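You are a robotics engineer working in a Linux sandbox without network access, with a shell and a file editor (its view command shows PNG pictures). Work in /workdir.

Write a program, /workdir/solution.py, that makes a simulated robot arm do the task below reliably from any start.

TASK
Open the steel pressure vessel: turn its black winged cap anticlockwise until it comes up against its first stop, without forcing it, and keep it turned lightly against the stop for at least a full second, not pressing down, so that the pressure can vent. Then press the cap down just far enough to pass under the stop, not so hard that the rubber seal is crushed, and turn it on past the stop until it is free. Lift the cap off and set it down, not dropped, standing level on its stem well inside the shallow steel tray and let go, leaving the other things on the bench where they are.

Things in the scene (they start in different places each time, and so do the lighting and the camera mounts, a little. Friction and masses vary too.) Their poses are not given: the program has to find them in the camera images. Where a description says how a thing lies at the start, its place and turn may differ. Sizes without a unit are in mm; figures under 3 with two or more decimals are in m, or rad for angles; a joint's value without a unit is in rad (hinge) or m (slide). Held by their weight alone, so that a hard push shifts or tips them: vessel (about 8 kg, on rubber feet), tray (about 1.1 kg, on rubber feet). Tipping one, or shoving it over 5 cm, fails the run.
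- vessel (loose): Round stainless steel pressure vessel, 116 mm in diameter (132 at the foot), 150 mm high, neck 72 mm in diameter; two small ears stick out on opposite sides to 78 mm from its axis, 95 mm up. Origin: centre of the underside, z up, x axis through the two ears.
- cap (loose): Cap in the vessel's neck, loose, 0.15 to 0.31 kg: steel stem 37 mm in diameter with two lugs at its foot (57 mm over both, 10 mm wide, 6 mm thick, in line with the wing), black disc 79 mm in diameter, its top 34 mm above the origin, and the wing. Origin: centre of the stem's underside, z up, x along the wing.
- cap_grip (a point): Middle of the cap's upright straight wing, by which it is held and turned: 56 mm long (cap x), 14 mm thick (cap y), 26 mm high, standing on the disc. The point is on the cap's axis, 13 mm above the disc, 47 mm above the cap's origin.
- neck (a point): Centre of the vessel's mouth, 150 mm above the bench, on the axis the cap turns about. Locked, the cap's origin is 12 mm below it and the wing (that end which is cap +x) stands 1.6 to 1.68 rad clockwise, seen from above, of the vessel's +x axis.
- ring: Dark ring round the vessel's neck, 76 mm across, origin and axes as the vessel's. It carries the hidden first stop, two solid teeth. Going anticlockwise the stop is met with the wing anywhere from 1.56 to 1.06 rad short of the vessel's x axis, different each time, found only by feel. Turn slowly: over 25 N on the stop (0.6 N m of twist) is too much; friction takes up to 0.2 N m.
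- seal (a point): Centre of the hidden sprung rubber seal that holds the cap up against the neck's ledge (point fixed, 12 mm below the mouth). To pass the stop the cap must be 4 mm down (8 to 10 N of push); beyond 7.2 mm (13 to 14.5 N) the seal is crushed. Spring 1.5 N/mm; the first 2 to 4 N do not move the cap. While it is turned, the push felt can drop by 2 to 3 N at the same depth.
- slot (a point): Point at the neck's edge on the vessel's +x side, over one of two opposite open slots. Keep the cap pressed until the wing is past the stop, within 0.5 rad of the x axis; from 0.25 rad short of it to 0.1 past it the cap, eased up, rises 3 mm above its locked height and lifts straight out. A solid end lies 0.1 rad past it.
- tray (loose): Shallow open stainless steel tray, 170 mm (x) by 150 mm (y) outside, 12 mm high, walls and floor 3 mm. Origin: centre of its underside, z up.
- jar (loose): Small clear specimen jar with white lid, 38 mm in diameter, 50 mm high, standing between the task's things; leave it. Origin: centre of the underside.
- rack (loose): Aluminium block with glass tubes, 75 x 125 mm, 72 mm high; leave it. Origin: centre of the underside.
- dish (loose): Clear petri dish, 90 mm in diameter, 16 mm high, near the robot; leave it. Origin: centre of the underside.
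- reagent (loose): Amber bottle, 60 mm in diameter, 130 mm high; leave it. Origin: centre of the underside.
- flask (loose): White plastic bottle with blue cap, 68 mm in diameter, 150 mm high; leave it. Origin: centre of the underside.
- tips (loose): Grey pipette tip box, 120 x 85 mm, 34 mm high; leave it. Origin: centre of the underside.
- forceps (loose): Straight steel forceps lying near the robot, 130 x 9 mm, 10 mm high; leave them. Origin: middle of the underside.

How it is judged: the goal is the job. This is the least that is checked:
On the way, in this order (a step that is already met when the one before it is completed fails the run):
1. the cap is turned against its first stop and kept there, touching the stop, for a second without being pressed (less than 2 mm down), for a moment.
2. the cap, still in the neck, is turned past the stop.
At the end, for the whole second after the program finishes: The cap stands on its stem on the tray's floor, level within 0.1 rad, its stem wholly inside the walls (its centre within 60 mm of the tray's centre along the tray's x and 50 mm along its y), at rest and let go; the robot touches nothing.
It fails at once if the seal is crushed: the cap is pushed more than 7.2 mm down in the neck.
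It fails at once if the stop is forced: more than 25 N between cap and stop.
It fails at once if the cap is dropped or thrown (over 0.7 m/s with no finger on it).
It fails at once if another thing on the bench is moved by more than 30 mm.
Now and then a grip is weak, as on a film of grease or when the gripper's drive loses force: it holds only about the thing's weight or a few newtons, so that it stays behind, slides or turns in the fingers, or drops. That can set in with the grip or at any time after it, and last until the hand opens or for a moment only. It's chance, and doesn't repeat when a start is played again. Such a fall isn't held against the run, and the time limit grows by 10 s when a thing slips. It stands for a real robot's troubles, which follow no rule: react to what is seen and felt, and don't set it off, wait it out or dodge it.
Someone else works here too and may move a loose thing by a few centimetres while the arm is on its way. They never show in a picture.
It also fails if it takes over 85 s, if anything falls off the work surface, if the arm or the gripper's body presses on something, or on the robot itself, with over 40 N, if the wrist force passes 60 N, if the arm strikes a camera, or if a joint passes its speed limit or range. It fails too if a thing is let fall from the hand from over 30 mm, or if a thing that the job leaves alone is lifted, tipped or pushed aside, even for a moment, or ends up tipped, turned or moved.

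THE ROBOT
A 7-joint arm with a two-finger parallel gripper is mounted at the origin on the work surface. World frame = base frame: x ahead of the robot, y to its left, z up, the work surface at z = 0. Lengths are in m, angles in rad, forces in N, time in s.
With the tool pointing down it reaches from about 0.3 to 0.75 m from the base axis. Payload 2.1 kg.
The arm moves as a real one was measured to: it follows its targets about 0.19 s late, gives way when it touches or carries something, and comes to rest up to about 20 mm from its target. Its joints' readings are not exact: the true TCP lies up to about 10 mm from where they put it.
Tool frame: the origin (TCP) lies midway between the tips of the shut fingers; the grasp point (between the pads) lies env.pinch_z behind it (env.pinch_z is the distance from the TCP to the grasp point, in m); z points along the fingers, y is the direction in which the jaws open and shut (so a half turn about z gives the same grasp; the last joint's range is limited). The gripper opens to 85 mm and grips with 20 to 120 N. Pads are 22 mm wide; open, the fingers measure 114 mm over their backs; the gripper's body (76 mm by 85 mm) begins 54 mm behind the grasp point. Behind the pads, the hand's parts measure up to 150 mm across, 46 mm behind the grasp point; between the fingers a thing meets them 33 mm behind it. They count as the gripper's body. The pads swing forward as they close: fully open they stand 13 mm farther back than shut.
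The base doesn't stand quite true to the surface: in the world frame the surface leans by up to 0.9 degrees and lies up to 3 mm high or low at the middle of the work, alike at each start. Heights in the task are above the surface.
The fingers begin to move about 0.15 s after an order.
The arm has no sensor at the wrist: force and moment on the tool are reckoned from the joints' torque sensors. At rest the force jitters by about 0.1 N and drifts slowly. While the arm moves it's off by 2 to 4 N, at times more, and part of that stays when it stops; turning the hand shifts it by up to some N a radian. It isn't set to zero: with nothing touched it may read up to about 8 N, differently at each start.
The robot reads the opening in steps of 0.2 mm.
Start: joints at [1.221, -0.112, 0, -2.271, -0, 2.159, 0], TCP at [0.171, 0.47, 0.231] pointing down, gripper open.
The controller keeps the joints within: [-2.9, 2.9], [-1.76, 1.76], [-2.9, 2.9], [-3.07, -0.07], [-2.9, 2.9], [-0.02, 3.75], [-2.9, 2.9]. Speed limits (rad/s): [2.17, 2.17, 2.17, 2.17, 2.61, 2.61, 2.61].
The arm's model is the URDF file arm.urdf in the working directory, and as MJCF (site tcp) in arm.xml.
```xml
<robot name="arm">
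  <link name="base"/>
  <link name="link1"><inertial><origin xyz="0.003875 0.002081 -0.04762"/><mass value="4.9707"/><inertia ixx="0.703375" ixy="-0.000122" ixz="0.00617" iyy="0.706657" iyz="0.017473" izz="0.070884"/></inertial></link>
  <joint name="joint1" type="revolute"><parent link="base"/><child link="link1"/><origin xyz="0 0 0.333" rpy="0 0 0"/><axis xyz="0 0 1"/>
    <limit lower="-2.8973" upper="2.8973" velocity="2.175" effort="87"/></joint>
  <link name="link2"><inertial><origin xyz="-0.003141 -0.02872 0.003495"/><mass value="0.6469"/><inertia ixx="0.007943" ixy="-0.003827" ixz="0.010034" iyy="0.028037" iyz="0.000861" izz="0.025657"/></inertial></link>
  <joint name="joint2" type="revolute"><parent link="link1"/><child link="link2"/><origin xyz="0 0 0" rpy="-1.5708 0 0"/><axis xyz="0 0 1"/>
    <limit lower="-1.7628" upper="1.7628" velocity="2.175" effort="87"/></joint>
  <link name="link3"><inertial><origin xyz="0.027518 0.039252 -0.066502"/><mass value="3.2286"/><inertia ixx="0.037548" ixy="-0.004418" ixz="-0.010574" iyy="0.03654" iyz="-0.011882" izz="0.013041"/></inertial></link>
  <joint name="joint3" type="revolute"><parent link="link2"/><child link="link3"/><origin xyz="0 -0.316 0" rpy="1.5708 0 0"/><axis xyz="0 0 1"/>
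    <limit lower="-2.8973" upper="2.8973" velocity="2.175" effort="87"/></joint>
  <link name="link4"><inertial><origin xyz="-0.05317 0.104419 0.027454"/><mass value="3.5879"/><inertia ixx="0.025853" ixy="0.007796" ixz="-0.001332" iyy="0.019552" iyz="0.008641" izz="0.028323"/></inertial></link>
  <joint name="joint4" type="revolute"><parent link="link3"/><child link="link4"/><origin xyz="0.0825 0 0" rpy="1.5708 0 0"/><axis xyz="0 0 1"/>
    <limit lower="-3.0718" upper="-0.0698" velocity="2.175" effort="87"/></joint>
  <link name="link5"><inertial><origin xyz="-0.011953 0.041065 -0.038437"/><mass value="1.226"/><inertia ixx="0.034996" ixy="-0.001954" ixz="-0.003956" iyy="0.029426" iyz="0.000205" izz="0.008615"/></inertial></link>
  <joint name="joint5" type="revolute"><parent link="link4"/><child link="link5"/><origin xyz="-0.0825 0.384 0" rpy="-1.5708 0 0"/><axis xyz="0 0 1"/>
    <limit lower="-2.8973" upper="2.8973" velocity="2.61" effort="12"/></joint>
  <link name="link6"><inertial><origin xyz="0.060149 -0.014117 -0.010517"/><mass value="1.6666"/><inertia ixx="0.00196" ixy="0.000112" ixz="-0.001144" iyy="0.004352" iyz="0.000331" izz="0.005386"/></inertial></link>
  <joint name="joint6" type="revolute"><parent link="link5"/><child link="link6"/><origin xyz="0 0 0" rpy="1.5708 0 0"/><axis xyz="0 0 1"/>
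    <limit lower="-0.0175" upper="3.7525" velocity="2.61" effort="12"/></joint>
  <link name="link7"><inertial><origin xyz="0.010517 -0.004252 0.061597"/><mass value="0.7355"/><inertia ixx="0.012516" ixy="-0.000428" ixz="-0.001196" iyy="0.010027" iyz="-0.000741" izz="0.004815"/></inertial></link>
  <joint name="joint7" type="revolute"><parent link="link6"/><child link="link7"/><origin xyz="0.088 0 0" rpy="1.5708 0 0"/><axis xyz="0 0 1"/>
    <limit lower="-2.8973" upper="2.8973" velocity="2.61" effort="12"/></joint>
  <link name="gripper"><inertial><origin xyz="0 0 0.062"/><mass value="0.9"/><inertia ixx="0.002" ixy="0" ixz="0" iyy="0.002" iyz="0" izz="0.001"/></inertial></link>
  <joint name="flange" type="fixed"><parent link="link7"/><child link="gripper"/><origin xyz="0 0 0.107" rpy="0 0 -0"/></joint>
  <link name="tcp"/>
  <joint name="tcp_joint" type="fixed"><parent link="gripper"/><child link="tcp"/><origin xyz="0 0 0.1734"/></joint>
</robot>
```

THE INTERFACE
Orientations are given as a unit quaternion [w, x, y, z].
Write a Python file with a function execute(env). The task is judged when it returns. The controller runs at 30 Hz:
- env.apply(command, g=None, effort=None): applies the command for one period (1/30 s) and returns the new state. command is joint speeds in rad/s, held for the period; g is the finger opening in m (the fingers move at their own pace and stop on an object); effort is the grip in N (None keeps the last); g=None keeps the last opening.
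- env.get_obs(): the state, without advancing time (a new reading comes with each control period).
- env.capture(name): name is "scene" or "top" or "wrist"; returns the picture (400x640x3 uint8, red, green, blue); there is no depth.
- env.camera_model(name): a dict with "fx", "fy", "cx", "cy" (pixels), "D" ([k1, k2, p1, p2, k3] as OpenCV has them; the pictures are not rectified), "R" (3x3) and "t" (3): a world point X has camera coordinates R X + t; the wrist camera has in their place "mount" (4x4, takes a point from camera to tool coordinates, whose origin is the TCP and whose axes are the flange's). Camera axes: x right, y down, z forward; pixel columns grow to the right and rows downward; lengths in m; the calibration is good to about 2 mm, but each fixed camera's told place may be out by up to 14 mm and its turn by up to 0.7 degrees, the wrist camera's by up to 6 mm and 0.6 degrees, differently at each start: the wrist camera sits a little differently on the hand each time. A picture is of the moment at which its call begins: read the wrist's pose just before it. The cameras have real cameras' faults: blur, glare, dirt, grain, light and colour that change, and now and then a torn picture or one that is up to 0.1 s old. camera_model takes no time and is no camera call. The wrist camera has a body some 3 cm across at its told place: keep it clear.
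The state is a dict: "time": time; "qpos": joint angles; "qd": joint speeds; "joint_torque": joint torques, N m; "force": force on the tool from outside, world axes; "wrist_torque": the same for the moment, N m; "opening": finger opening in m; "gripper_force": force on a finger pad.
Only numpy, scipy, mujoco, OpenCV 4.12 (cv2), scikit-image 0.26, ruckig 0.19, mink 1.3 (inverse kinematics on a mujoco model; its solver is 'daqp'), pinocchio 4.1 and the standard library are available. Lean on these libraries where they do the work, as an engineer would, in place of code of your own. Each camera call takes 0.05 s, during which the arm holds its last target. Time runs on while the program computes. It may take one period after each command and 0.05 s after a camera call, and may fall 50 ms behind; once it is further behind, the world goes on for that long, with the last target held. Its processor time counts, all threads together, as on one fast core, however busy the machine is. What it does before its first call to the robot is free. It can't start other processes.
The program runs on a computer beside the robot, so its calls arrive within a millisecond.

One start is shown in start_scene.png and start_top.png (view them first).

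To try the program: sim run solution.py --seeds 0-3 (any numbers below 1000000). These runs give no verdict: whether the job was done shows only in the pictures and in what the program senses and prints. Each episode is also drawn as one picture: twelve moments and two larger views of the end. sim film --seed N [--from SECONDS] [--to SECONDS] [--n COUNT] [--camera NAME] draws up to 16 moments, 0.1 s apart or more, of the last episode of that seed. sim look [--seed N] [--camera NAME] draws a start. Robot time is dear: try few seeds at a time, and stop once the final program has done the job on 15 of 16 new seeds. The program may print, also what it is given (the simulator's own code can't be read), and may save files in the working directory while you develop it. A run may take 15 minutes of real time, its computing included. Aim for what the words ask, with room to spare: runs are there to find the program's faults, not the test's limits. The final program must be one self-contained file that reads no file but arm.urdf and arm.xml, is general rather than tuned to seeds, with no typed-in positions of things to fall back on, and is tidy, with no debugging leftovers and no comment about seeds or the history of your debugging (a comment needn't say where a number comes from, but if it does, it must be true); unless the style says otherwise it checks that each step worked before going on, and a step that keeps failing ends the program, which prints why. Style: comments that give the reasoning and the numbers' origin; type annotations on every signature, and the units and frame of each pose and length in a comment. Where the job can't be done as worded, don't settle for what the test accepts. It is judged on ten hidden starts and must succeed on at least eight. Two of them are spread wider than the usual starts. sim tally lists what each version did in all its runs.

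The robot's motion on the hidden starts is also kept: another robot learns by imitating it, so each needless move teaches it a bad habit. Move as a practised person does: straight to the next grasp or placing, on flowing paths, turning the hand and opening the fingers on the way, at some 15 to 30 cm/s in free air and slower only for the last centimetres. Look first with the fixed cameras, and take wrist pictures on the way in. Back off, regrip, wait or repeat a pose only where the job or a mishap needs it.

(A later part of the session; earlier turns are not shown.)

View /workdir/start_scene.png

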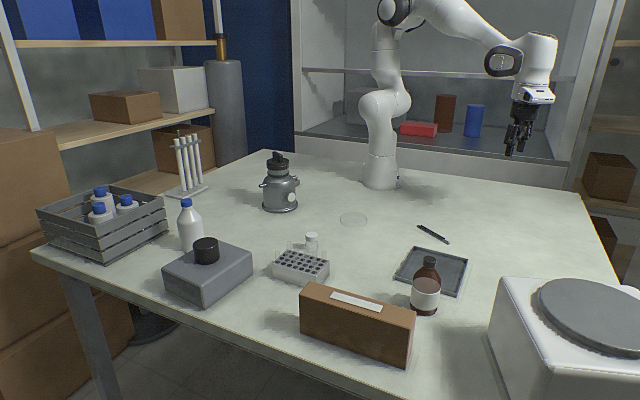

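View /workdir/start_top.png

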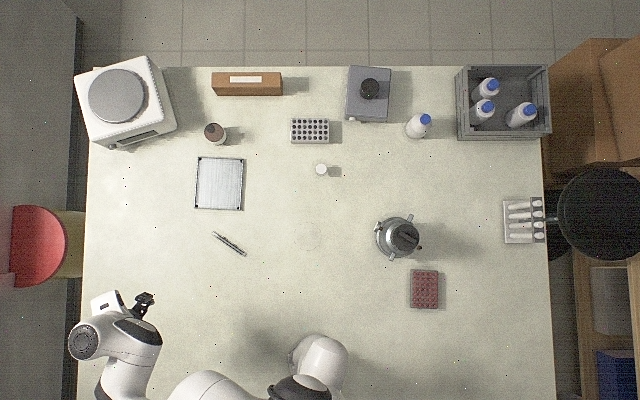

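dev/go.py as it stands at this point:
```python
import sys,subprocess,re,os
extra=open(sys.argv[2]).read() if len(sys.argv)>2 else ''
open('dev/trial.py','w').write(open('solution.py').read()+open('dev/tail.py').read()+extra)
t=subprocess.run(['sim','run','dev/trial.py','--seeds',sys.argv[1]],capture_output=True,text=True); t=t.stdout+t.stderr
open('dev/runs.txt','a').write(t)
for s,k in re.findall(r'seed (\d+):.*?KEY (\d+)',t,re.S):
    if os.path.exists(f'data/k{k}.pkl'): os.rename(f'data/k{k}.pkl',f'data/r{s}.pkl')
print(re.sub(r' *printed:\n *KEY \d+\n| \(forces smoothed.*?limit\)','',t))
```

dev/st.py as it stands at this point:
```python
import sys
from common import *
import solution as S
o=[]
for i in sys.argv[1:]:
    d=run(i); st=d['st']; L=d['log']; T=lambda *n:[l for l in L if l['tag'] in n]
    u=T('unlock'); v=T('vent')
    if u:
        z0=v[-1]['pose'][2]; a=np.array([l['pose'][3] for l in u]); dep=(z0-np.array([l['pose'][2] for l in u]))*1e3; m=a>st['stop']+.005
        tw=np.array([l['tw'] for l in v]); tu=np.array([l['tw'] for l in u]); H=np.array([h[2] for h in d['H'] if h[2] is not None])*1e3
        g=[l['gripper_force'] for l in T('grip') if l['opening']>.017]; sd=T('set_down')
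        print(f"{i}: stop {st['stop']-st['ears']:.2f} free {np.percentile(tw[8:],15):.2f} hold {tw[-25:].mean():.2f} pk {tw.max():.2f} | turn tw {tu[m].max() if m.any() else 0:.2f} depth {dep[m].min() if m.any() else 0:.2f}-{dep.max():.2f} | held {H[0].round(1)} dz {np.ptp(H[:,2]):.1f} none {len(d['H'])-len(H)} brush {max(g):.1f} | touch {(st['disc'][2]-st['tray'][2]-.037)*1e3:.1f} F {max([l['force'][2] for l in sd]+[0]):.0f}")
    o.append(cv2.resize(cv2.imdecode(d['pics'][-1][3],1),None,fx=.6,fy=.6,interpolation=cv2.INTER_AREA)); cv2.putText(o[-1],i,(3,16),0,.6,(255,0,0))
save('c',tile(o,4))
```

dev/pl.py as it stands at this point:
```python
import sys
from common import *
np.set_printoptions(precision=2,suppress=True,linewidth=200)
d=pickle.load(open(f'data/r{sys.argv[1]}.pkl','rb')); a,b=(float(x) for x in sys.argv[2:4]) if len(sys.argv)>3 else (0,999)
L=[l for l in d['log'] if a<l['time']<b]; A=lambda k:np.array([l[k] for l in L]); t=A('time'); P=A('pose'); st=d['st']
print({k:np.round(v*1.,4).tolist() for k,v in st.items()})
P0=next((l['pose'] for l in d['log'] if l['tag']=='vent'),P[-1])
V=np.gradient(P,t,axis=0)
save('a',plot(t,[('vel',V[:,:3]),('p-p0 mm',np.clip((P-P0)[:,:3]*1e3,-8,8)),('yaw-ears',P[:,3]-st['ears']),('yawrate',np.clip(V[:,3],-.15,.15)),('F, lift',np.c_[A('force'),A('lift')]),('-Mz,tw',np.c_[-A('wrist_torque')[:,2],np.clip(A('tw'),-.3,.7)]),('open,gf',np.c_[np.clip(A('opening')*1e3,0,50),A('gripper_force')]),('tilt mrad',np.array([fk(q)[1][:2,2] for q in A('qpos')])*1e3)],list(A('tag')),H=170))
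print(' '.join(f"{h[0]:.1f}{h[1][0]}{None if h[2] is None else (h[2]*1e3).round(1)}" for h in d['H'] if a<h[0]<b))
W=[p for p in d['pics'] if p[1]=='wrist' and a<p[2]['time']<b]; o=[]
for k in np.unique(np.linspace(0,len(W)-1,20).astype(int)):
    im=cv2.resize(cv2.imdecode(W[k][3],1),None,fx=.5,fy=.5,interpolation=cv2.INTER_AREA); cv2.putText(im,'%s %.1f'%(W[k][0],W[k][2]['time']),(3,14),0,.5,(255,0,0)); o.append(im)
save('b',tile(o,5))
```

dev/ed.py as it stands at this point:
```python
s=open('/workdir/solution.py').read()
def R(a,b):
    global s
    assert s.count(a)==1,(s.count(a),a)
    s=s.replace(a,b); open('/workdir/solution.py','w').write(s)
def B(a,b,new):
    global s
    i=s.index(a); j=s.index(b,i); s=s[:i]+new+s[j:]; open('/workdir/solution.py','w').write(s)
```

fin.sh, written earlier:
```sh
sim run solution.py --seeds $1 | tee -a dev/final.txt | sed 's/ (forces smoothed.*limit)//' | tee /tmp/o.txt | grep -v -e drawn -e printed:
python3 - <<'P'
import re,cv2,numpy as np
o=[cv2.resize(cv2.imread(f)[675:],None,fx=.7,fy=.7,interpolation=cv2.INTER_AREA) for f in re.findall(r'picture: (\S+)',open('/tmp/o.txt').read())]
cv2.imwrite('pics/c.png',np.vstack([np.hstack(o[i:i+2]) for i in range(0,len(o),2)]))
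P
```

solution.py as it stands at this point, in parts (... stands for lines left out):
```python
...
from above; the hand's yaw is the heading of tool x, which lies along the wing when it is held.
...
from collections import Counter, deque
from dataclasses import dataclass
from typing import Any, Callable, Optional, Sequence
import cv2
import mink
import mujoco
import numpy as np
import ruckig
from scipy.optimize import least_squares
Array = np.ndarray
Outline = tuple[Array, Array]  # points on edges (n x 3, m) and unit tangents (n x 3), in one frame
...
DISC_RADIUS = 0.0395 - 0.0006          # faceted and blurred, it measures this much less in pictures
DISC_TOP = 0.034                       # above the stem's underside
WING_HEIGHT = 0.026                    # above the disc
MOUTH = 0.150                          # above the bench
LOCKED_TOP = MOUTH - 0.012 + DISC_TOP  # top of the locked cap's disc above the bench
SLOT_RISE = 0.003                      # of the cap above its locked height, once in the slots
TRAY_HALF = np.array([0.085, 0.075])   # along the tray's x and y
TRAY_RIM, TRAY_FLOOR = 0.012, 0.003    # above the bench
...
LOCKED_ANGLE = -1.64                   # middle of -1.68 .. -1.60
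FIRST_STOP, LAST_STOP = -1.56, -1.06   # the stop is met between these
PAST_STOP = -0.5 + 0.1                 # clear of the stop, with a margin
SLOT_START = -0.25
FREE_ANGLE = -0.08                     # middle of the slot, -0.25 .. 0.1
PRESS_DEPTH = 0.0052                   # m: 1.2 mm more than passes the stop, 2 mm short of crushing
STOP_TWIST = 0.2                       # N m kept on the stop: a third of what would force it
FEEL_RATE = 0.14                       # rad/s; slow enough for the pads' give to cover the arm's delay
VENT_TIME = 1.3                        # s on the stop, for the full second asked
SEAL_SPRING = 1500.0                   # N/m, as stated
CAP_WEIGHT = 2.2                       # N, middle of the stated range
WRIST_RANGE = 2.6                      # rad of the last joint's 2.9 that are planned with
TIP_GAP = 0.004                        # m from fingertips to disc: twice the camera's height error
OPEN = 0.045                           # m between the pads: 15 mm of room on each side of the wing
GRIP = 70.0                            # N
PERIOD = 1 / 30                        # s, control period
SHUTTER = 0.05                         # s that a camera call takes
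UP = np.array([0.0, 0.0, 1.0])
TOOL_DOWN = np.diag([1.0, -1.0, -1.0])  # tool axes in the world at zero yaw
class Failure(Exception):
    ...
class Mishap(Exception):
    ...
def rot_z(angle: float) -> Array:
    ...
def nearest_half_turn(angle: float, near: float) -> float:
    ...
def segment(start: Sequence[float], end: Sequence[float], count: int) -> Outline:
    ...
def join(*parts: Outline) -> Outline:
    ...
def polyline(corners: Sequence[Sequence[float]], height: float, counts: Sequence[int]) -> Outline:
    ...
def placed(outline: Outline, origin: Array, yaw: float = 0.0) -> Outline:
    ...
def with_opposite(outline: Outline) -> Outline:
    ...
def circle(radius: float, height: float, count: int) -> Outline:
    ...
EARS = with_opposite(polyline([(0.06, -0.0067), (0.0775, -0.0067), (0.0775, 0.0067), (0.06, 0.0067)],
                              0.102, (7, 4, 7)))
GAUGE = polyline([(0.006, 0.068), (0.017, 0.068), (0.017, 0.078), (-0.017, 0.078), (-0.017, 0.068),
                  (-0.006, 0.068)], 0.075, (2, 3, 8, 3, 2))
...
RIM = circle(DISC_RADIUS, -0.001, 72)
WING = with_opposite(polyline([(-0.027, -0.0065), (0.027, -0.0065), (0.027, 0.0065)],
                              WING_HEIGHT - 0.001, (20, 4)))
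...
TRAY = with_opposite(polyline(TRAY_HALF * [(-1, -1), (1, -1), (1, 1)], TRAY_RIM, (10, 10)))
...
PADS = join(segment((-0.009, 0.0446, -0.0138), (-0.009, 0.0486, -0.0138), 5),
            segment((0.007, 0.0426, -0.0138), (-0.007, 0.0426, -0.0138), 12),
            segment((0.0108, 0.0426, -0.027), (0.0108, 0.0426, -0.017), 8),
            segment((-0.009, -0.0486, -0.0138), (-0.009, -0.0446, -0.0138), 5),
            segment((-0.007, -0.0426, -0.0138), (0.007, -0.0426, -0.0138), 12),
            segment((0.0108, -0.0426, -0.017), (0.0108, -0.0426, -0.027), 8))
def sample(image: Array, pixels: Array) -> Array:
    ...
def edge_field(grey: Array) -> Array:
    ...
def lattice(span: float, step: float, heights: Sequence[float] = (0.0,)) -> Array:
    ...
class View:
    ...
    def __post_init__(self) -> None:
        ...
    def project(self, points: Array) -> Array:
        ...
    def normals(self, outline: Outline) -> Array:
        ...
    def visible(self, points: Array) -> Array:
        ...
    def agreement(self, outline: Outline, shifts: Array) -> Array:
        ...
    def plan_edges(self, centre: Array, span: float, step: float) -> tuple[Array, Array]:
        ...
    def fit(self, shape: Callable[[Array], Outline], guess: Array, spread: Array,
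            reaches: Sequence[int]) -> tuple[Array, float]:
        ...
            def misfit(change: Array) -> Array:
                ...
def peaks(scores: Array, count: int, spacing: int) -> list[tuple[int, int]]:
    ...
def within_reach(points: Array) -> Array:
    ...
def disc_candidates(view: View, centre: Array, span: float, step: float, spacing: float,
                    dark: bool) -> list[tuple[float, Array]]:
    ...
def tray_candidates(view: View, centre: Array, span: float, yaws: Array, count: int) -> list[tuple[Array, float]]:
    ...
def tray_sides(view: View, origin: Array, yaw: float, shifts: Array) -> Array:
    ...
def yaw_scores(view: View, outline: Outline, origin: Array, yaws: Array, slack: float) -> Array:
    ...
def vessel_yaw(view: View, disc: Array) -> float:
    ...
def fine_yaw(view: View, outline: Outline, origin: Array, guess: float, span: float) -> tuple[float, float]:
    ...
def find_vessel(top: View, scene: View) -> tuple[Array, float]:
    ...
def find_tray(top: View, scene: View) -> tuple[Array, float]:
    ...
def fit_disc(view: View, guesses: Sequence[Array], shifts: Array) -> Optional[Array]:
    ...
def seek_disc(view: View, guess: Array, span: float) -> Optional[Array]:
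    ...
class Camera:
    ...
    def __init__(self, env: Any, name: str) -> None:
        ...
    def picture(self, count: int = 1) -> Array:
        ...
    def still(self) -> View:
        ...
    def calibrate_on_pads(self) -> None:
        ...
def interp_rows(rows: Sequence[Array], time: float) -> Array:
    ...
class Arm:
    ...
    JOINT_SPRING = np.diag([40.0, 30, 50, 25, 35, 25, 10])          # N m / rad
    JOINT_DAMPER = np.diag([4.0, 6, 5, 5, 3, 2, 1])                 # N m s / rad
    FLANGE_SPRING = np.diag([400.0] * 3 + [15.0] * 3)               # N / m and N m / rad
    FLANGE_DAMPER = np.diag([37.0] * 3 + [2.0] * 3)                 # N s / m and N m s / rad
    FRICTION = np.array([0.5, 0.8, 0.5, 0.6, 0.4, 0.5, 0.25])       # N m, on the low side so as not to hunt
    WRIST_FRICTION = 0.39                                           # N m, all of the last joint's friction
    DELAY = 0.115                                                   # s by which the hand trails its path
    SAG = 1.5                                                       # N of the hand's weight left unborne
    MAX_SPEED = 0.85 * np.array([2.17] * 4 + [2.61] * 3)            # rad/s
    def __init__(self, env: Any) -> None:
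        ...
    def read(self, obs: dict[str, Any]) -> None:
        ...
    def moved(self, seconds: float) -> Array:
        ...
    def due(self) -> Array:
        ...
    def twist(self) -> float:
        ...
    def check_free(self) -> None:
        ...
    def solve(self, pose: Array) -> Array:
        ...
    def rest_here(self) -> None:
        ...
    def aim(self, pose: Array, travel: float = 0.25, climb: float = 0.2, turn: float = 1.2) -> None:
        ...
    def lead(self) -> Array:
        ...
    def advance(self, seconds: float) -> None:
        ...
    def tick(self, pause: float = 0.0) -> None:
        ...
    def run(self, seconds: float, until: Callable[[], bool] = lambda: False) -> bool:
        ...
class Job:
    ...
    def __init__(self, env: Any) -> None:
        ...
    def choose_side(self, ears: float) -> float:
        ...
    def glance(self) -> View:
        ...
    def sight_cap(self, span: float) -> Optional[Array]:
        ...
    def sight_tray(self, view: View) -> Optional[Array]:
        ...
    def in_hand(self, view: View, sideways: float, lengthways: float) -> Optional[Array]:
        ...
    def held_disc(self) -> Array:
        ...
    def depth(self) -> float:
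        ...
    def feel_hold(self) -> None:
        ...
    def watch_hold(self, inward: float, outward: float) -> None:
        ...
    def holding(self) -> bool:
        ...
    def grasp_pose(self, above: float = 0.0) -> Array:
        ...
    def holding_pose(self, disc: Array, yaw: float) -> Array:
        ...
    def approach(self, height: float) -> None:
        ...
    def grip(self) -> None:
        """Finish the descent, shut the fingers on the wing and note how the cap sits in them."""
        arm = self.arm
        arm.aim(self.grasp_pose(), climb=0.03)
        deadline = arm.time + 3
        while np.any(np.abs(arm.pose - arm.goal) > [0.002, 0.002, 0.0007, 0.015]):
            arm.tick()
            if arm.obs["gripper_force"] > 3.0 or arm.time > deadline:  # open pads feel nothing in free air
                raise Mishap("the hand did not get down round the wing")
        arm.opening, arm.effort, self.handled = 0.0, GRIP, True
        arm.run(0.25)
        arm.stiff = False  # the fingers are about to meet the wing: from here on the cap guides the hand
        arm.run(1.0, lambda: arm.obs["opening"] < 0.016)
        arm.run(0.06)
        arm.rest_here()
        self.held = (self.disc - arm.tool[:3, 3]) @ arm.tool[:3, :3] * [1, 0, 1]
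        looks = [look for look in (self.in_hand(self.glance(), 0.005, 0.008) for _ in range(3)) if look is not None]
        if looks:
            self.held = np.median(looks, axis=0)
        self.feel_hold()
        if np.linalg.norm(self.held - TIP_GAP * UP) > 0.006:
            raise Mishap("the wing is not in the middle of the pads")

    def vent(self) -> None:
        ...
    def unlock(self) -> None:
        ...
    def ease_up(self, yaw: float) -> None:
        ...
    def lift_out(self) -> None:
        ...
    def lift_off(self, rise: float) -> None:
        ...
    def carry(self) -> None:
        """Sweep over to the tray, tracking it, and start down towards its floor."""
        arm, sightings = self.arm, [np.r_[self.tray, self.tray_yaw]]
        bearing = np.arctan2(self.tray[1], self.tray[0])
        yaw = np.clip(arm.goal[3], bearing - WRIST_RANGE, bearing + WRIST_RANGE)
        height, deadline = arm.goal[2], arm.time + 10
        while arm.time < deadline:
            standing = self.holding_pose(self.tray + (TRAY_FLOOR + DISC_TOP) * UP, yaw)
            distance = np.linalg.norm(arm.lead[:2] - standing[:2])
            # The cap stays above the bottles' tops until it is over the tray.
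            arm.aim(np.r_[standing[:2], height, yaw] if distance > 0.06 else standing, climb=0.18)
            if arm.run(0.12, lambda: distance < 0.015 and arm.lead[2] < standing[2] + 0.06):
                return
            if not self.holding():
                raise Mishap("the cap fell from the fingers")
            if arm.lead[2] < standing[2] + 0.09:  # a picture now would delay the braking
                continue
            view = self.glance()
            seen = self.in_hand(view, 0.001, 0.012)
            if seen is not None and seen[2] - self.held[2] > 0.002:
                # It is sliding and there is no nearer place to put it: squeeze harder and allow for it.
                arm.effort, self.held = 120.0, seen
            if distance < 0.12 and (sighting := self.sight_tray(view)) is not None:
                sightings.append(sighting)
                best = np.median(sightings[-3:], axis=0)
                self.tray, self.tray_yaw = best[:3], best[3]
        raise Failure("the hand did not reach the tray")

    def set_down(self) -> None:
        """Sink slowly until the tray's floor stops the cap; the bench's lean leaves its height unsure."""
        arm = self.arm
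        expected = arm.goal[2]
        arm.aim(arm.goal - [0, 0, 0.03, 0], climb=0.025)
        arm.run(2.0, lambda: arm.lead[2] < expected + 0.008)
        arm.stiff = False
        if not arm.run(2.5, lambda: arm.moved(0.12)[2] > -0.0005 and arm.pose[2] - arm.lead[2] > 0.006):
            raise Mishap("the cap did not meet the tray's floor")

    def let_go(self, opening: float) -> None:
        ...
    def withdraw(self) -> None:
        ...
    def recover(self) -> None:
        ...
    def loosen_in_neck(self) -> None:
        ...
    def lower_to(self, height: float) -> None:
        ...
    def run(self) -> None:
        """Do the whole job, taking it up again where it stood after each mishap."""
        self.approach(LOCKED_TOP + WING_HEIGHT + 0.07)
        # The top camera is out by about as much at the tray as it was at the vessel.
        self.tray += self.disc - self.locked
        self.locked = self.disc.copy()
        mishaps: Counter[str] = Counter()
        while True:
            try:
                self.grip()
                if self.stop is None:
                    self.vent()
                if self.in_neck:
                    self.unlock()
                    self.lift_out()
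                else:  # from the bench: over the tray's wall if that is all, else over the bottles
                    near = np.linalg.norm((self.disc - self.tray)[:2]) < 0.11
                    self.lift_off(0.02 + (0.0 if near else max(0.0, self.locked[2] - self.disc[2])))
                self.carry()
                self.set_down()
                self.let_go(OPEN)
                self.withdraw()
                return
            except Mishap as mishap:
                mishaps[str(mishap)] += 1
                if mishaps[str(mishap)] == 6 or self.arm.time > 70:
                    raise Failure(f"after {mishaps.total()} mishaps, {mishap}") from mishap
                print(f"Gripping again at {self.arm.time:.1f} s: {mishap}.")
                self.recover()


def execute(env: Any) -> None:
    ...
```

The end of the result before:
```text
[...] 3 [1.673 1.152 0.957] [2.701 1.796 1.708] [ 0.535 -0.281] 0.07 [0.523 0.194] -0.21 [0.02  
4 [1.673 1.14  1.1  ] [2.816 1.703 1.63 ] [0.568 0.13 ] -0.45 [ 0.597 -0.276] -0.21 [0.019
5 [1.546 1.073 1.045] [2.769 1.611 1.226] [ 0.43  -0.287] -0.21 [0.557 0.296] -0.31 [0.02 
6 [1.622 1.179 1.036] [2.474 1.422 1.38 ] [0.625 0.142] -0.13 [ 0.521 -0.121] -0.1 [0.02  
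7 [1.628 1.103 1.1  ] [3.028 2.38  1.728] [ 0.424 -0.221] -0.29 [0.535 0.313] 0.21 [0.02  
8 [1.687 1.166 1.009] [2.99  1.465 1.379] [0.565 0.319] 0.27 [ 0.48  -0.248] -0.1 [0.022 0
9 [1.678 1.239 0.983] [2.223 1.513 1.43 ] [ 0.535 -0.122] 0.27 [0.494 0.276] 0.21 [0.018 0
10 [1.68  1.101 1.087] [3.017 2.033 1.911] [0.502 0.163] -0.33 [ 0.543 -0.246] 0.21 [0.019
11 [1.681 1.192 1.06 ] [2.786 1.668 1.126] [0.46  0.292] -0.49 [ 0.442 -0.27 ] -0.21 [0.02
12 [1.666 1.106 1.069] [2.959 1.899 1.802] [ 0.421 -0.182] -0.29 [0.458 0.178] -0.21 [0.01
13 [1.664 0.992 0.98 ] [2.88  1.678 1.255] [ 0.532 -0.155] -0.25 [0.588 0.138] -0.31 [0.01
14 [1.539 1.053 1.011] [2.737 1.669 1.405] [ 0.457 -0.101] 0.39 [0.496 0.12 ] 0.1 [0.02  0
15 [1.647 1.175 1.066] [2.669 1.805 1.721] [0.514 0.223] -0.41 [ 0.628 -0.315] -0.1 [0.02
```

```bash
cd /workdir; sed -i 's/if seen is not None and seen\[2\] - self.held\[2\] > 0.002:/if seen is not None and abs(seen[2] - self.held[2]) > 0.002:/' solution.py; python3 dev/go.py 2007; python3 dev/go.py 13 dev/inj_weak.py; python3 dev/st.py 2007 13; python3 dev/pl.py 2007
```

View /workdir/pics/a.png

```text
seed 2007: ran (22.0 s, 0.45 s of it while the program computed)
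  peaks: {'wrist_N': 11.55, 'joint_speed': 0.39}; upsets: ['tray was moved 34 mm at 17.5 s']
    Vented on the stop, 1.17 rad short of the slots, with 0.28 N m.
    Past the stop, pressed 5.4 mm at most.
    The cap stands in the tray, 5 mm from its centre.
    approach 5.3 | grip 6.3 | vent 11.5 | unlock 14.7 | ease_up 15.0 | lift_off 15.9 | carry 18.9 | set_down 19.5 | let_go 19.8 | withdraw 20.7
seed 2007 drawn, picture: /workdir/pics/film_56_2007.png
1 run

seed 13: ran (31.4 s, 0.5 s of it while the program computed)
  peaks: {'wrist_N': 11.03, 'joint_speed': 0.34}; upsets: ['tray was moved 32 mm at 26.2 s']
      ! vent 6.5 the fingers have no firm hold of the wing
    Gripping again at 6.5 s: the fingers have no firm hold of the wing.
    Vented on the stop, 1.37 rad short of the slots, with 0.27 N m.
      ! unlock 12.2 the cap slid in the fingers
    Gripping again at 12.2 s: the cap slid in the fingers.
      ! unlock 17.1 the cap slid in the fingers
    Gripping again at 17.1 s: the cap slid in the fingers.
    Past the stop, pressed 5.9 mm at most.
      ! lift_off 22.0 the cap slid in the fingers
    Gripping again at 22.0 s: the cap slid in the fingers.
    Past the stop, pressed 0.0 mm at most.
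    The cap stands in the tray, 7 mm from its centre.
    approach 5.0 | grip 6.0 | vent 6.5 | let_go 6.9 | recover 6.9 | grip 7.8 | vent 11.2 | unlock 12.2 | ease_up 12.6 | let_go 12.9 | recover 13.0 | grip 14.9 | unlock 17.1 | ease_up 17.4 | let_go 17.7 | recover 17.8 | grip 19.2 | unlock 20.9 | ease_up 21.2 | lift_off 22.0 | let_go 22.8 | recover 22.8 | grip 24.3 | unlock 24.3 | ease_up 24.3 | lift_off 25.2 | carry 27.4 | set_down 28.9 | let_go 29.1 | withdraw 30.0
seed 13 drawn, picture: /workdir/pics/film_57_13.png
1 run

2007: stop -1.17 free 0.03 hold 0.28 pk 0.28 | turn tw 0.19 depth 5.20-5.43 | held [-1.3 -0.1  5.3] dz 0.8 none 0 brush 0.0 | touch -1.7 F 8
13: stop -1.37 free 0.01 hold 0.27 pk 0.27 | turn tw 0.16 depth 4.52-7.81 | held [-1.1 -0.   5.3] dz 27.9 none 0 brush 0.0 | touch -1.1 F 6
{'disc': [0.5954, 0.1151, 0.0399], 'ears': 0.1892, 'wing': 0.1073, 'tray': [0.5962, 0.1096, 0.0047], 'tray_yaw': -0.2094, 'locked': [0.3974, -0.2586, 0.1757], 'held': [-0.0013, -0.0, 0.0053], 'stop': -0.9858, 'vent_twist': 0.229, 'press': 0.0052, 'handled': 1.0, 'in_neck': 0.0}
6.2g[-1.3 -0.1  5.3] 6.3g[-1.3 -0.   5.2] 6.3g[-1.3 -0.   5.3] 11.5v[-1.4  0.   5.3] 11.6u[-1.4  0.   5.3] 11.9u[-1.4  0.1  5.4] 12.2u[-1.3  0.1  5.1] 12.5u[-1.3  0.1  5.1] 12.8u[-1.3  0.1  5.1] 13.0u[-1.3  0.1  5.2] 13.3u[-1.3  0.   5.1] 13.6u[-1.3  0.1  5.4] 13.9u[-1.3  0.   5.2] 14.2u[-1.4  0.   5.3] 14.4u[-1.3 -0.   5.7] 15.1l[-1.4 -0.1  5.7] 15.2l[-1.4 -0.1  5.6] 15.4l[-1.4 -0.1  5.7] 15.5l[-1.4 -0.1  5.7] 15.6l[-1.4 -0.1  5.7] 15.7l[-1.4 -0.1  5.7] 15.8l[-1.4 -0.1  5.7] 16.1c[-1.4 -0.2  5.7] 16.3c[-1.4 -0.1  5.6] 16.4c[-1.4 -0.2  5.8] 16.6c[-1.4 -0.2  5.7] 16.8c[-1.4 -0.2  5.7] 17.0c[-1.4 -0.2  5.7] 17.2c[-1.4 -0.2  5.7] 17.4c[-1.4 -0.2  5.7] 17.6c[-1.4 -0.2  5.7] 17.7c[-1.4 -0.2  5.7] 17.9c[-1.4 -0.2  5.7] 18.1c[-1.3 -0.2  5.7] 18.3c[-1.3 -0.1  5.7] 18.5c[-1.3 -0.1  5.9]
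```

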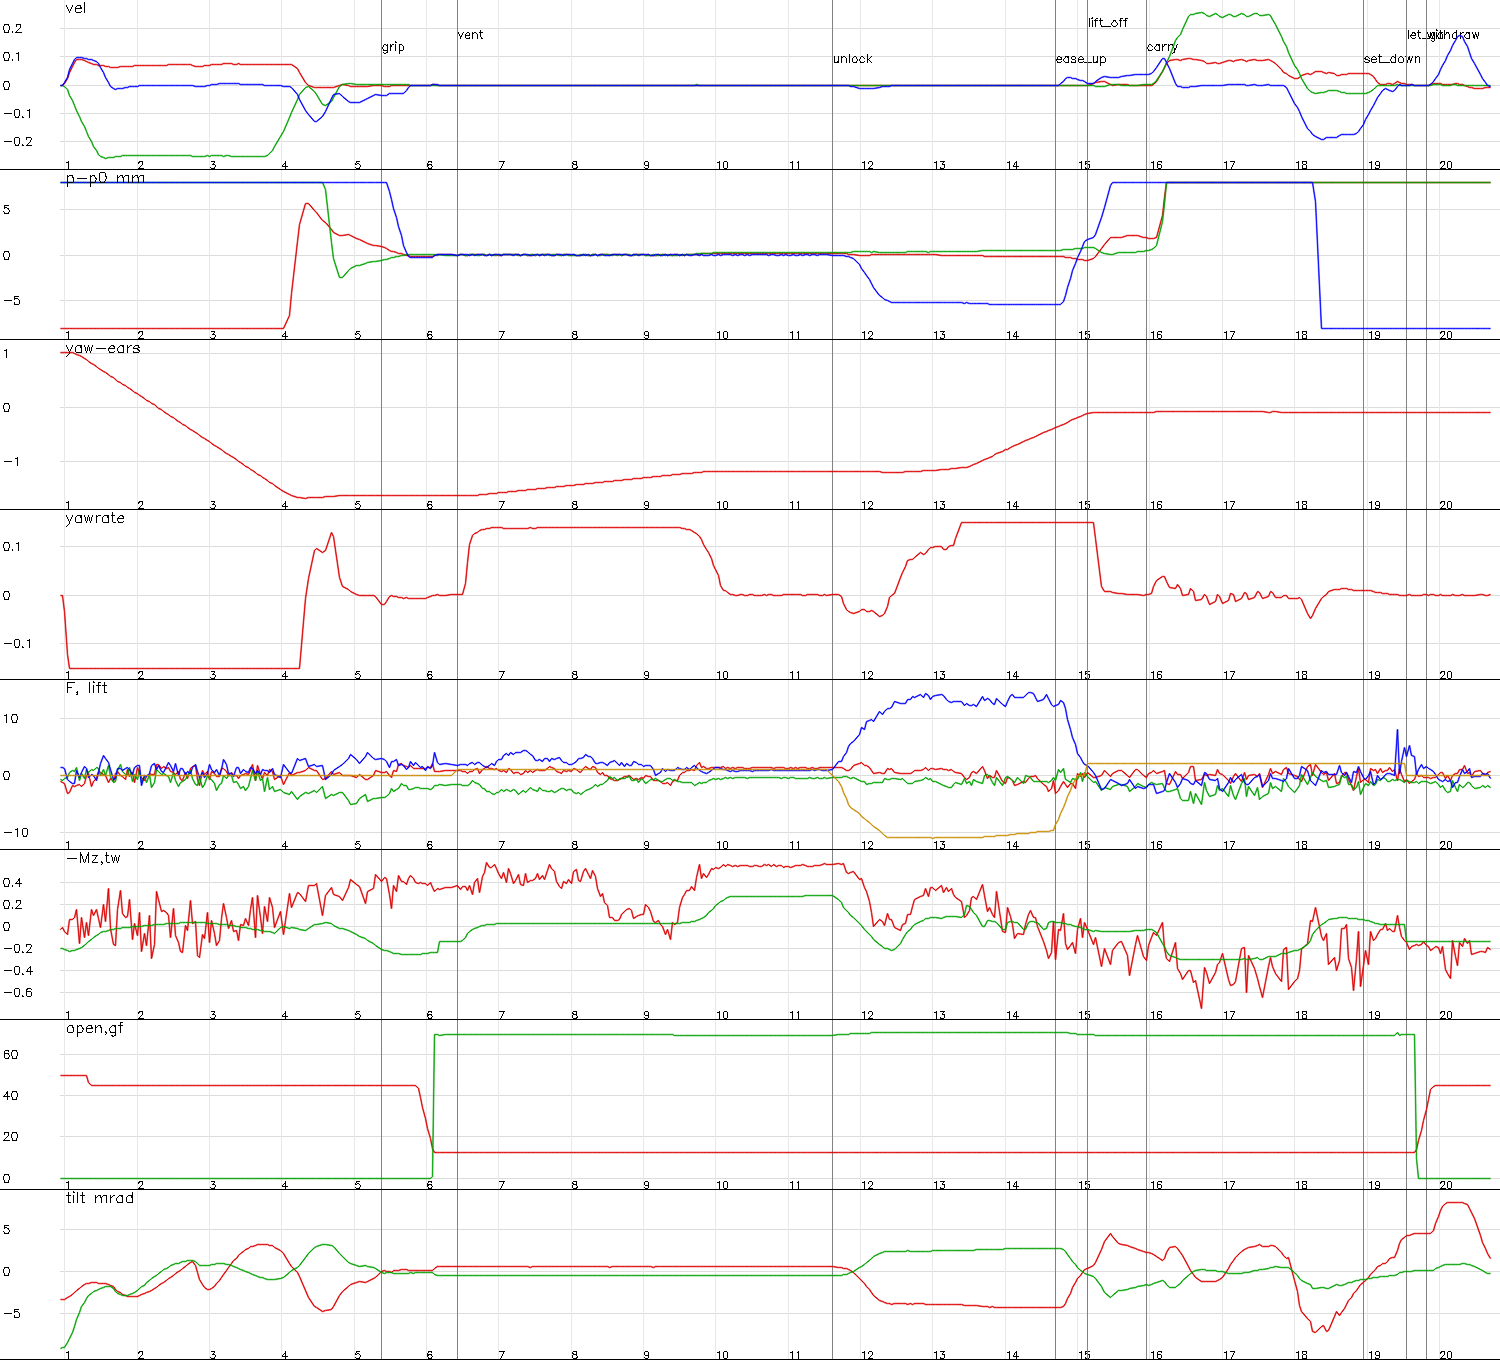

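```bash
cd /workdir; python3 - <<'E'
import sys; sys.path.insert(0,'dev')
import ed; from ed import R,B
R("            standing = self.holding_pose(self.tray + (TRAY_FLOOR + DISC_TOP) * UP, yaw)\n","            # The bench's lean may put the floor 8 mm higher than expected, so the fast part ends there.\n            standing = self.holding_pose(self.tray + (TRAY_FLOOR + DISC_TOP + 0.008) * UP, yaw)\n")
ed.s=ed.s.replace("standing = ","low = ").replace("standing[","low[").replace("else standing,","else low,")
R("low[2] + 0.06)","low[2] + 0.05)")
R("low[2] + 0.09:","low[2] + 0.08:")
B('        """Sink slowly until','        arm.stiff = False\n        if not arm.run(2.5','''        """Sink slowly until the tray's floor stops the cap and the path runs on ahead of the hand."""
        arm = self.arm
        low = arm.goal[2]  # m, world
        arm.aim(arm.goal - [0, 0, 0.038, 0], climb=0.025)
        arm.run(2.0, lambda: arm.lead[2] < low)
''')
R("                    self.unlock()\n","                    if self.arm.pose[3] < self.ears + PAST_STOP:\n                        self.unlock()\n")
E
awk 'length>120' solution.py; bash dev/fin.sh 3001-3004
```

View /workdir/pics/c.png

```text
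seed 3001: ran (22.2 s, 0.45 s of it while the program computed)
  peaks: {'wrist_N': 11.44, 'joint_speed': 0.35}
    Vented on the stop, 1.30 rad short of the slots, with 0.27 N m.
    Past the stop, pressed 5.5 mm at most.
    The cap stands in the tray, 6 mm from its centre.
seed 3002: ran (21.1 s, 0.47 s of it while the program computed)
  peaks: {'wrist_N': 10.39, 'joint_speed': 0.36}
    Vented on the stop, 1.35 rad short of the slots, with 0.27 N m.
    Past the stop, pressed 5.4 mm at most.
    The cap stands in the tray, 8 mm from its centre.
seed 3003: ran (20.11 s, 0.49 s of it while the program computed)
  peaks: {'wrist_N': 10.23, 'joint_speed': 0.44}
    Vented on the stop, 1.44 rad short of the slots, with 0.26 N m.
    Past the stop, pressed 5.2 mm at most.
    The cap stands in the tray, 7 mm from its centre.
seed 3004: ran (22.23 s, 0.48 s of it while the program computed)
  peaks: {'wrist_N': 10.72, 'joint_speed': 0.35}
    Vented on the stop, 1.08 rad short of the slots, with 0.28 N m.
    Past the stop, pressed 5.2 mm at most.
    The cap stands in the tray, 6 mm from its centre.
4 run
```

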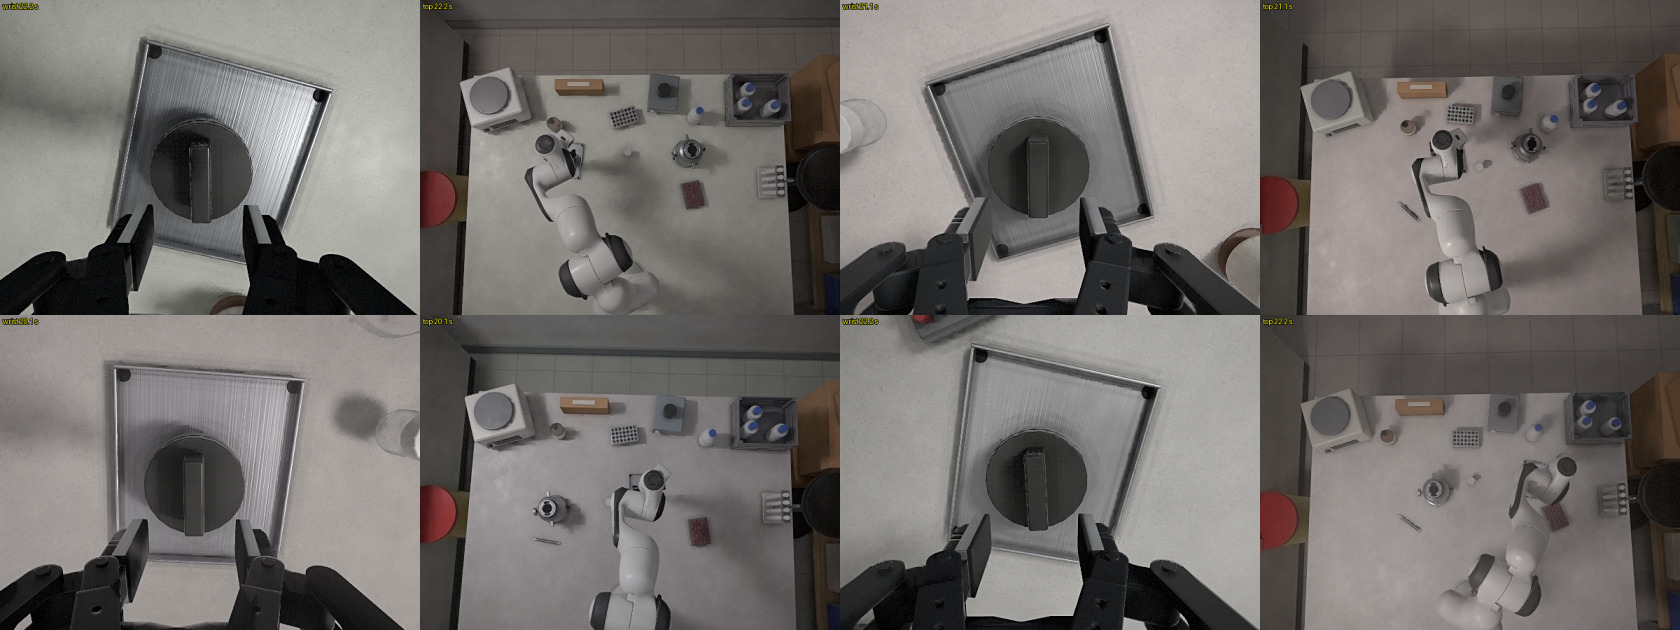

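```bash
cd /workdir; bash dev/fin.sh 3005-3010
```

View /workdir/pics/c.png

```text
seed 3005: ran (18.84 s, 0.39 s of it while the program computed)
  peaks: {'wrist_N': 10.97, 'joint_speed': 0.33}; upsets: ['tray was moved 35 mm at 14.8 s']
    Vented on the stop, 1.50 rad short of the slots, with 0.27 N m.
    Past the stop, pressed 5.4 mm at most.
    The cap stands in the tray, 4 mm from its centre.
seed 3006: ran (21.67 s, 0.44 s of it while the program computed)
  peaks: {'wrist_N': 10.94, 'joint_speed': 0.36}; upsets: ['tray was moved 27 mm at 17.5 s']
    Gripping again at 5.8 s: the fingers have no firm hold of the wing.
    Vented on the stop, 1.26 rad short of the slots, with 0.27 N m.
    Past the stop, pressed 5.2 mm at most.
    The cap stands in the tray, 4 mm from its centre.
seed 3007: ran (20.57 s, 0.41 s of it while the program computed)
  peaks: {'wrist_N': 10.21, 'joint_speed': 0.35}; upsets: ['tray was moved 22 mm at 16.3 s']
    Vented on the stop, 1.35 rad short of the slots, with 0.27 N m.
    Past the stop, pressed 5.6 mm at most.
    The cap stands in the tray, 9 mm from its centre.
seed 3008: ran (21.27 s, 0.41 s of it while the program computed)
  peaks: {'wrist_N': 10.69, 'joint_speed': 0.41}; upsets: ['tray was moved 26 mm at 16.7 s']
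    Gripping again at 5.6 s: the fingers have no firm hold of the wing.
    Vented on the stop, 1.47 rad short of the slots, with 0.26 N m.
    Past the stop, pressed 5.3 mm at most.
    The cap stands in the tray, 13 mm from its centre.
seed 3009: ran (19.87 s, 0.45 s of it while the program computed)
  peaks: {'wrist_N': 9.89, 'joint_speed': 0.31}; upsets: ['tray was moved 21 mm at 15.0 s']
    Vented on the stop, 1.42 rad short of the slots, with 0.26 N m.
    Past the stop, pressed 5.3 mm at most.
    The cap stands in the tray, 6 mm from its centre.
seed 3010: ran (20.85 s, 0.37 s of it while the program computed)
  peaks: {'wrist_N': 10.57, 'joint_speed': 0.35}; upsets: ['tray was moved 18 mm at 15.8 s']
    Vented on the stop, 1.48 rad short of the slots, with 0.27 N m.
    Past the stop, pressed 5.2 mm at most.
    The cap stands in the tray, 8 mm from its centre.
6 run
```

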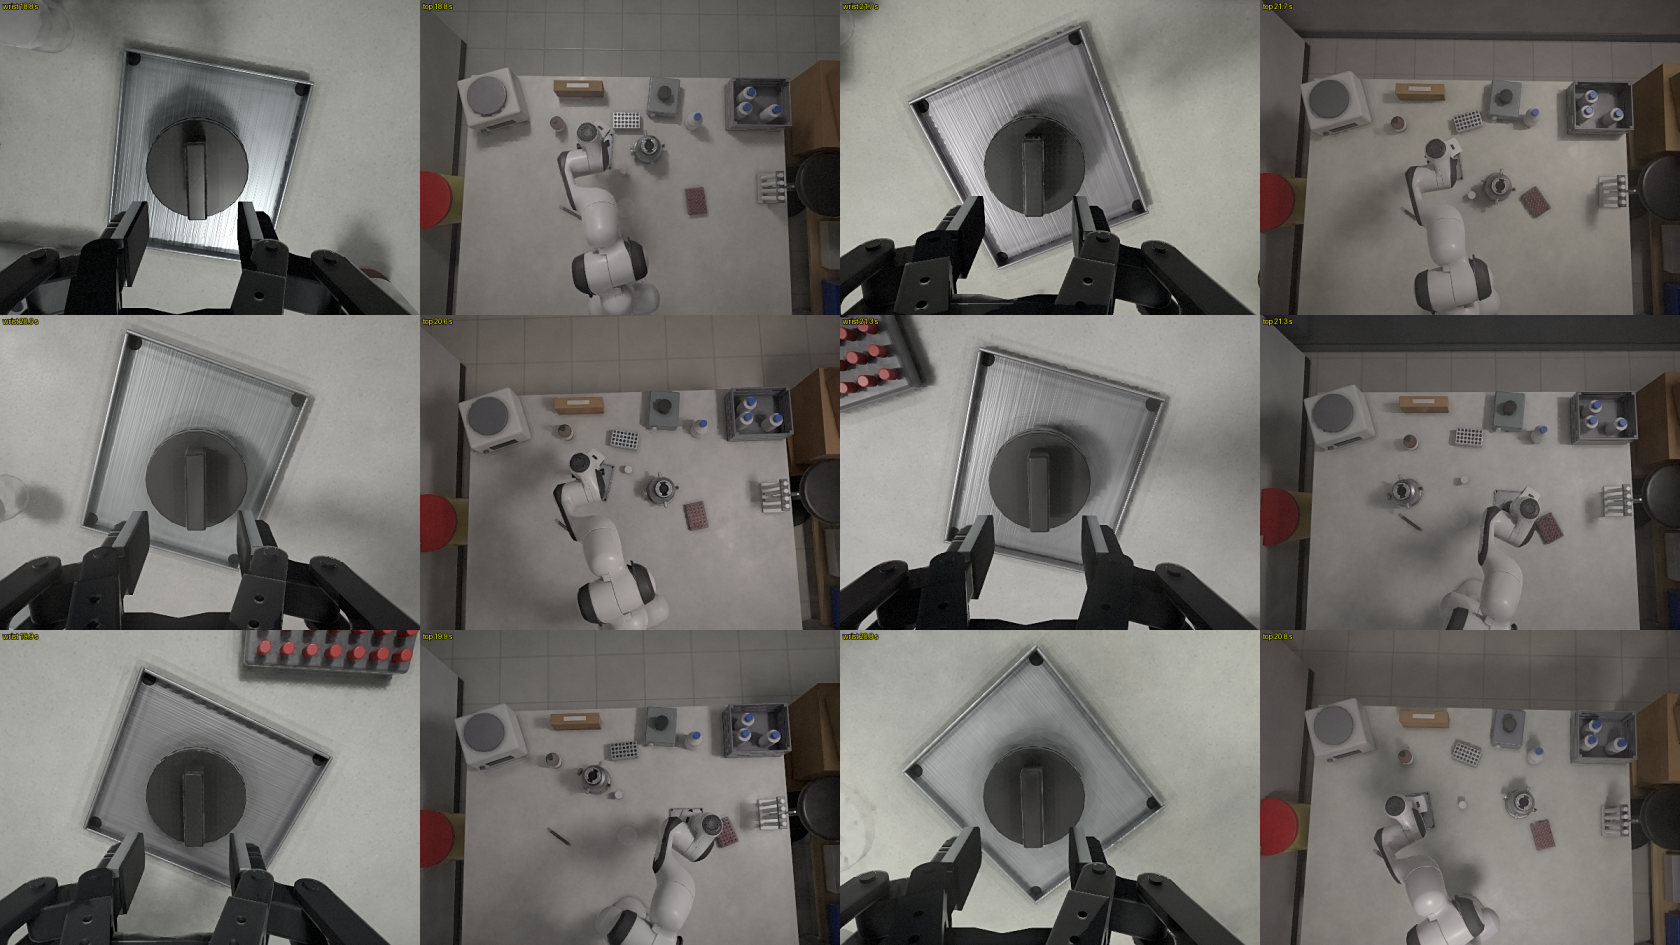

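```bash
cd /workdir && bash dev/fin.sh 3011-3016 2>&1 | tail -120
```

```text
seed 3011: ran (22.52 s, 0.49 s of it while the program computed)
  peaks: {'wrist_N': 9.92, 'joint_speed': 0.41}; upsets: ['tray was moved 27 mm at 17.8 s']
    Vented on the stop, 1.07 rad short of the slots, with 0.28 N m.
    Past the stop, pressed 5.4 mm at most.
    The cap stands in the tray, 10 mm from its centre.
seed 3012: ran (21.35 s, 0.5 s of it while the program computed)
  peaks: {'wrist_N': 10.66, 'joint_speed': 0.33}
    Vented on the stop, 1.15 rad short of the slots, with 0.27 N m.
    Past the stop, pressed 5.4 mm at most.
    The cap stands in the tray, 8 mm from its centre.
seed 3013: ran (26.76 s, 0.53 s of it while the program computed)
  peaks: {'wrist_N': 11.35, 'joint_speed': 0.36}
    Vented on the stop, 1.17 rad short of the slots, with 0.28 N m.
    Gripping again at 12.9 s: the cap slid in the fingers.
    Past the stop, pressed 5.4 mm at most.
    The cap stands in the tray, 9 mm from its centre.
seed 3014: ran (20.87 s, 0.47 s of it while the program computed)
  peaks: {'wrist_N': 11.66, 'joint_speed': 0.34}; upsets: ['tray was moved 22 mm at 16.0 s']
    Vented on the stop, 1.29 rad short of the slots, with 0.27 N m.
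    Past the stop, pressed 5.6 mm at most.
    The cap stands in the tray, 7 mm from its centre.
seed 3015: ran (21.17 s, 0.41 s of it while the program computed)
  peaks: {'wrist_N': 11.04, 'joint_speed': 0.31}; upsets: ['tray was moved 17 mm at 2.8 s']
    Vented on the stop, 1.22 rad short of the slots, with 0.26 N m.
    Past the stop, pressed 5.4 mm at most.
    The cap stands in the tray, 8 mm from its centre.
seed 3016: ran (19.72 s, 0.38 s of it while the program computed)
  peaks: {'wrist_N': 10.04, 'joint_speed': 0.31}; upsets: ['tray was moved 30 mm at 15.6 s']
    Vented on the stop, 1.37 rad short of the slots, with 0.27 N m.
    Past the stop, pressed 5.5 mm at most.
    The cap stands in the tray, 9 mm from its centre.
6 run
```

View /workdir/pics/c.png

```bash
cd /workdir && sim tally 2>&1 | tail -60; ls -la; wc -l solution.py; grep -n -i -E "seed|debug|open\(|imwrite|np\.save" solution.py
```

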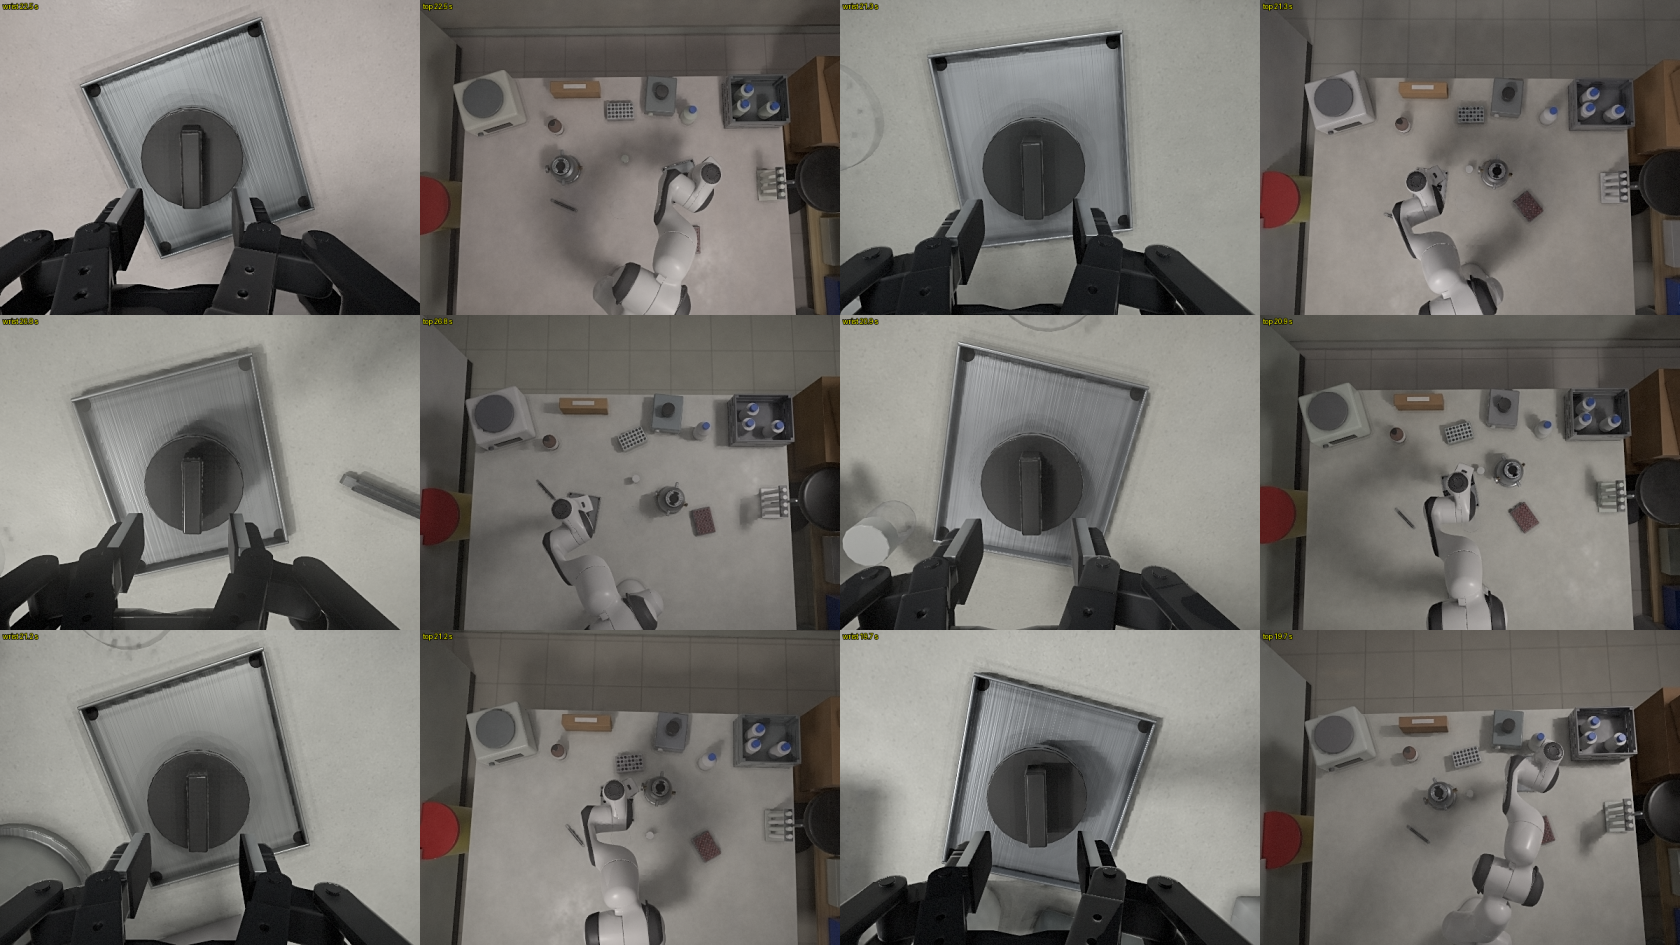

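```text
versions 1-6: 25 runs
version 7, dev/trial.py: 4 runs, on seeds 0-1,9,11; peak wrist force 12 N, highest fall 0 mm, largest shift of a thing to be left alone 0 mm
version 8, dev/trial.py: 4 runs, on seeds 1,5-6,11; peak wrist force 12 N, highest fall 0 mm, largest shift of a thing to be left alone 0 mm
version 9, dev/trial.py: 3 runs, on seeds 7-8,15; peak wrist force 11 N, highest fall 145 mm, largest shift of a thing to be left alone 0 mm
version 10, dev/trial.py: 1 runs, on seeds 10; peak wrist force 24 N, highest fall 0 mm, largest shift of a thing to be left alone 0 mm
version 11, dev/trial.py: 2 runs, on seeds 10,12; peak wrist force 11 N, highest fall 0 mm, largest shift of a thing to be left alone 0 mm
version 12, dev/trial.py: 4 runs, on seeds 100-103; peak wrist force 12 N, highest fall 0 mm, largest shift of a thing to be left alone 0 mm
version 13, dev/trial.py: 1 runs, on seeds 7; peak wrist force 8 N, highest fall 139 mm, largest shift of a thing to be left alone 29 mm
version 14, solution.py: 10 runs, on seeds 2001-2010; peak wrist force 16 N, highest fall 0 mm, largest shift of a thing to be left alone 0 mm
version 15, dev/trial.py: 1 runs, on seeds 2007; peak wrist force 15 N, highest fall 0 mm, largest shift of a thing to be left alone 0 mm
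version 16, dev/trial.py: 1 runs, on seeds 2007; peak wrist force 12 N, highest fall 0 mm, largest shift of a thing to be left alone 0 mm
version 17, dev/trial.py: 1 runs, on seeds 13; peak wrist force 11 N, highest fall 1 mm, largest shift of a thing to be left alone 0 mm
version 18, solution.py as it stands: 16 runs, on seeds 3001-3016; peak wrist force 12 N, highest fall 0 mm, largest shift of a thing to be left alone 0 mm
total 980
drwxr-xr-x  5 agent agent   4096 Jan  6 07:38 .
drwxr-xr-x 23 root  root    4096 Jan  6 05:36 ..
-rw-r--r--  1 agent agent   3563 Jan  1  1970 arm.urdf
-rw-r--r--  1 agent agent   2533 Jan  1  1970 arm.xml
drwxr-xr-x  2 agent agent   4096 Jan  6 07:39 data
drwxr-xr-x  2 agent agent   4096 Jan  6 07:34 dev
drwxr-xr-x  2 agent agent   4096 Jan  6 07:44 pics
-rw-r--r--  1 agent agent  54783 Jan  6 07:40 solution.py
-rw-r--r--  1 agent agent 418099 Jan  1  1970 start_scene.png
-rw-r--r--  1 agent agent 493437 Jan  1  1970 start_top.png
1016 solution.py
```

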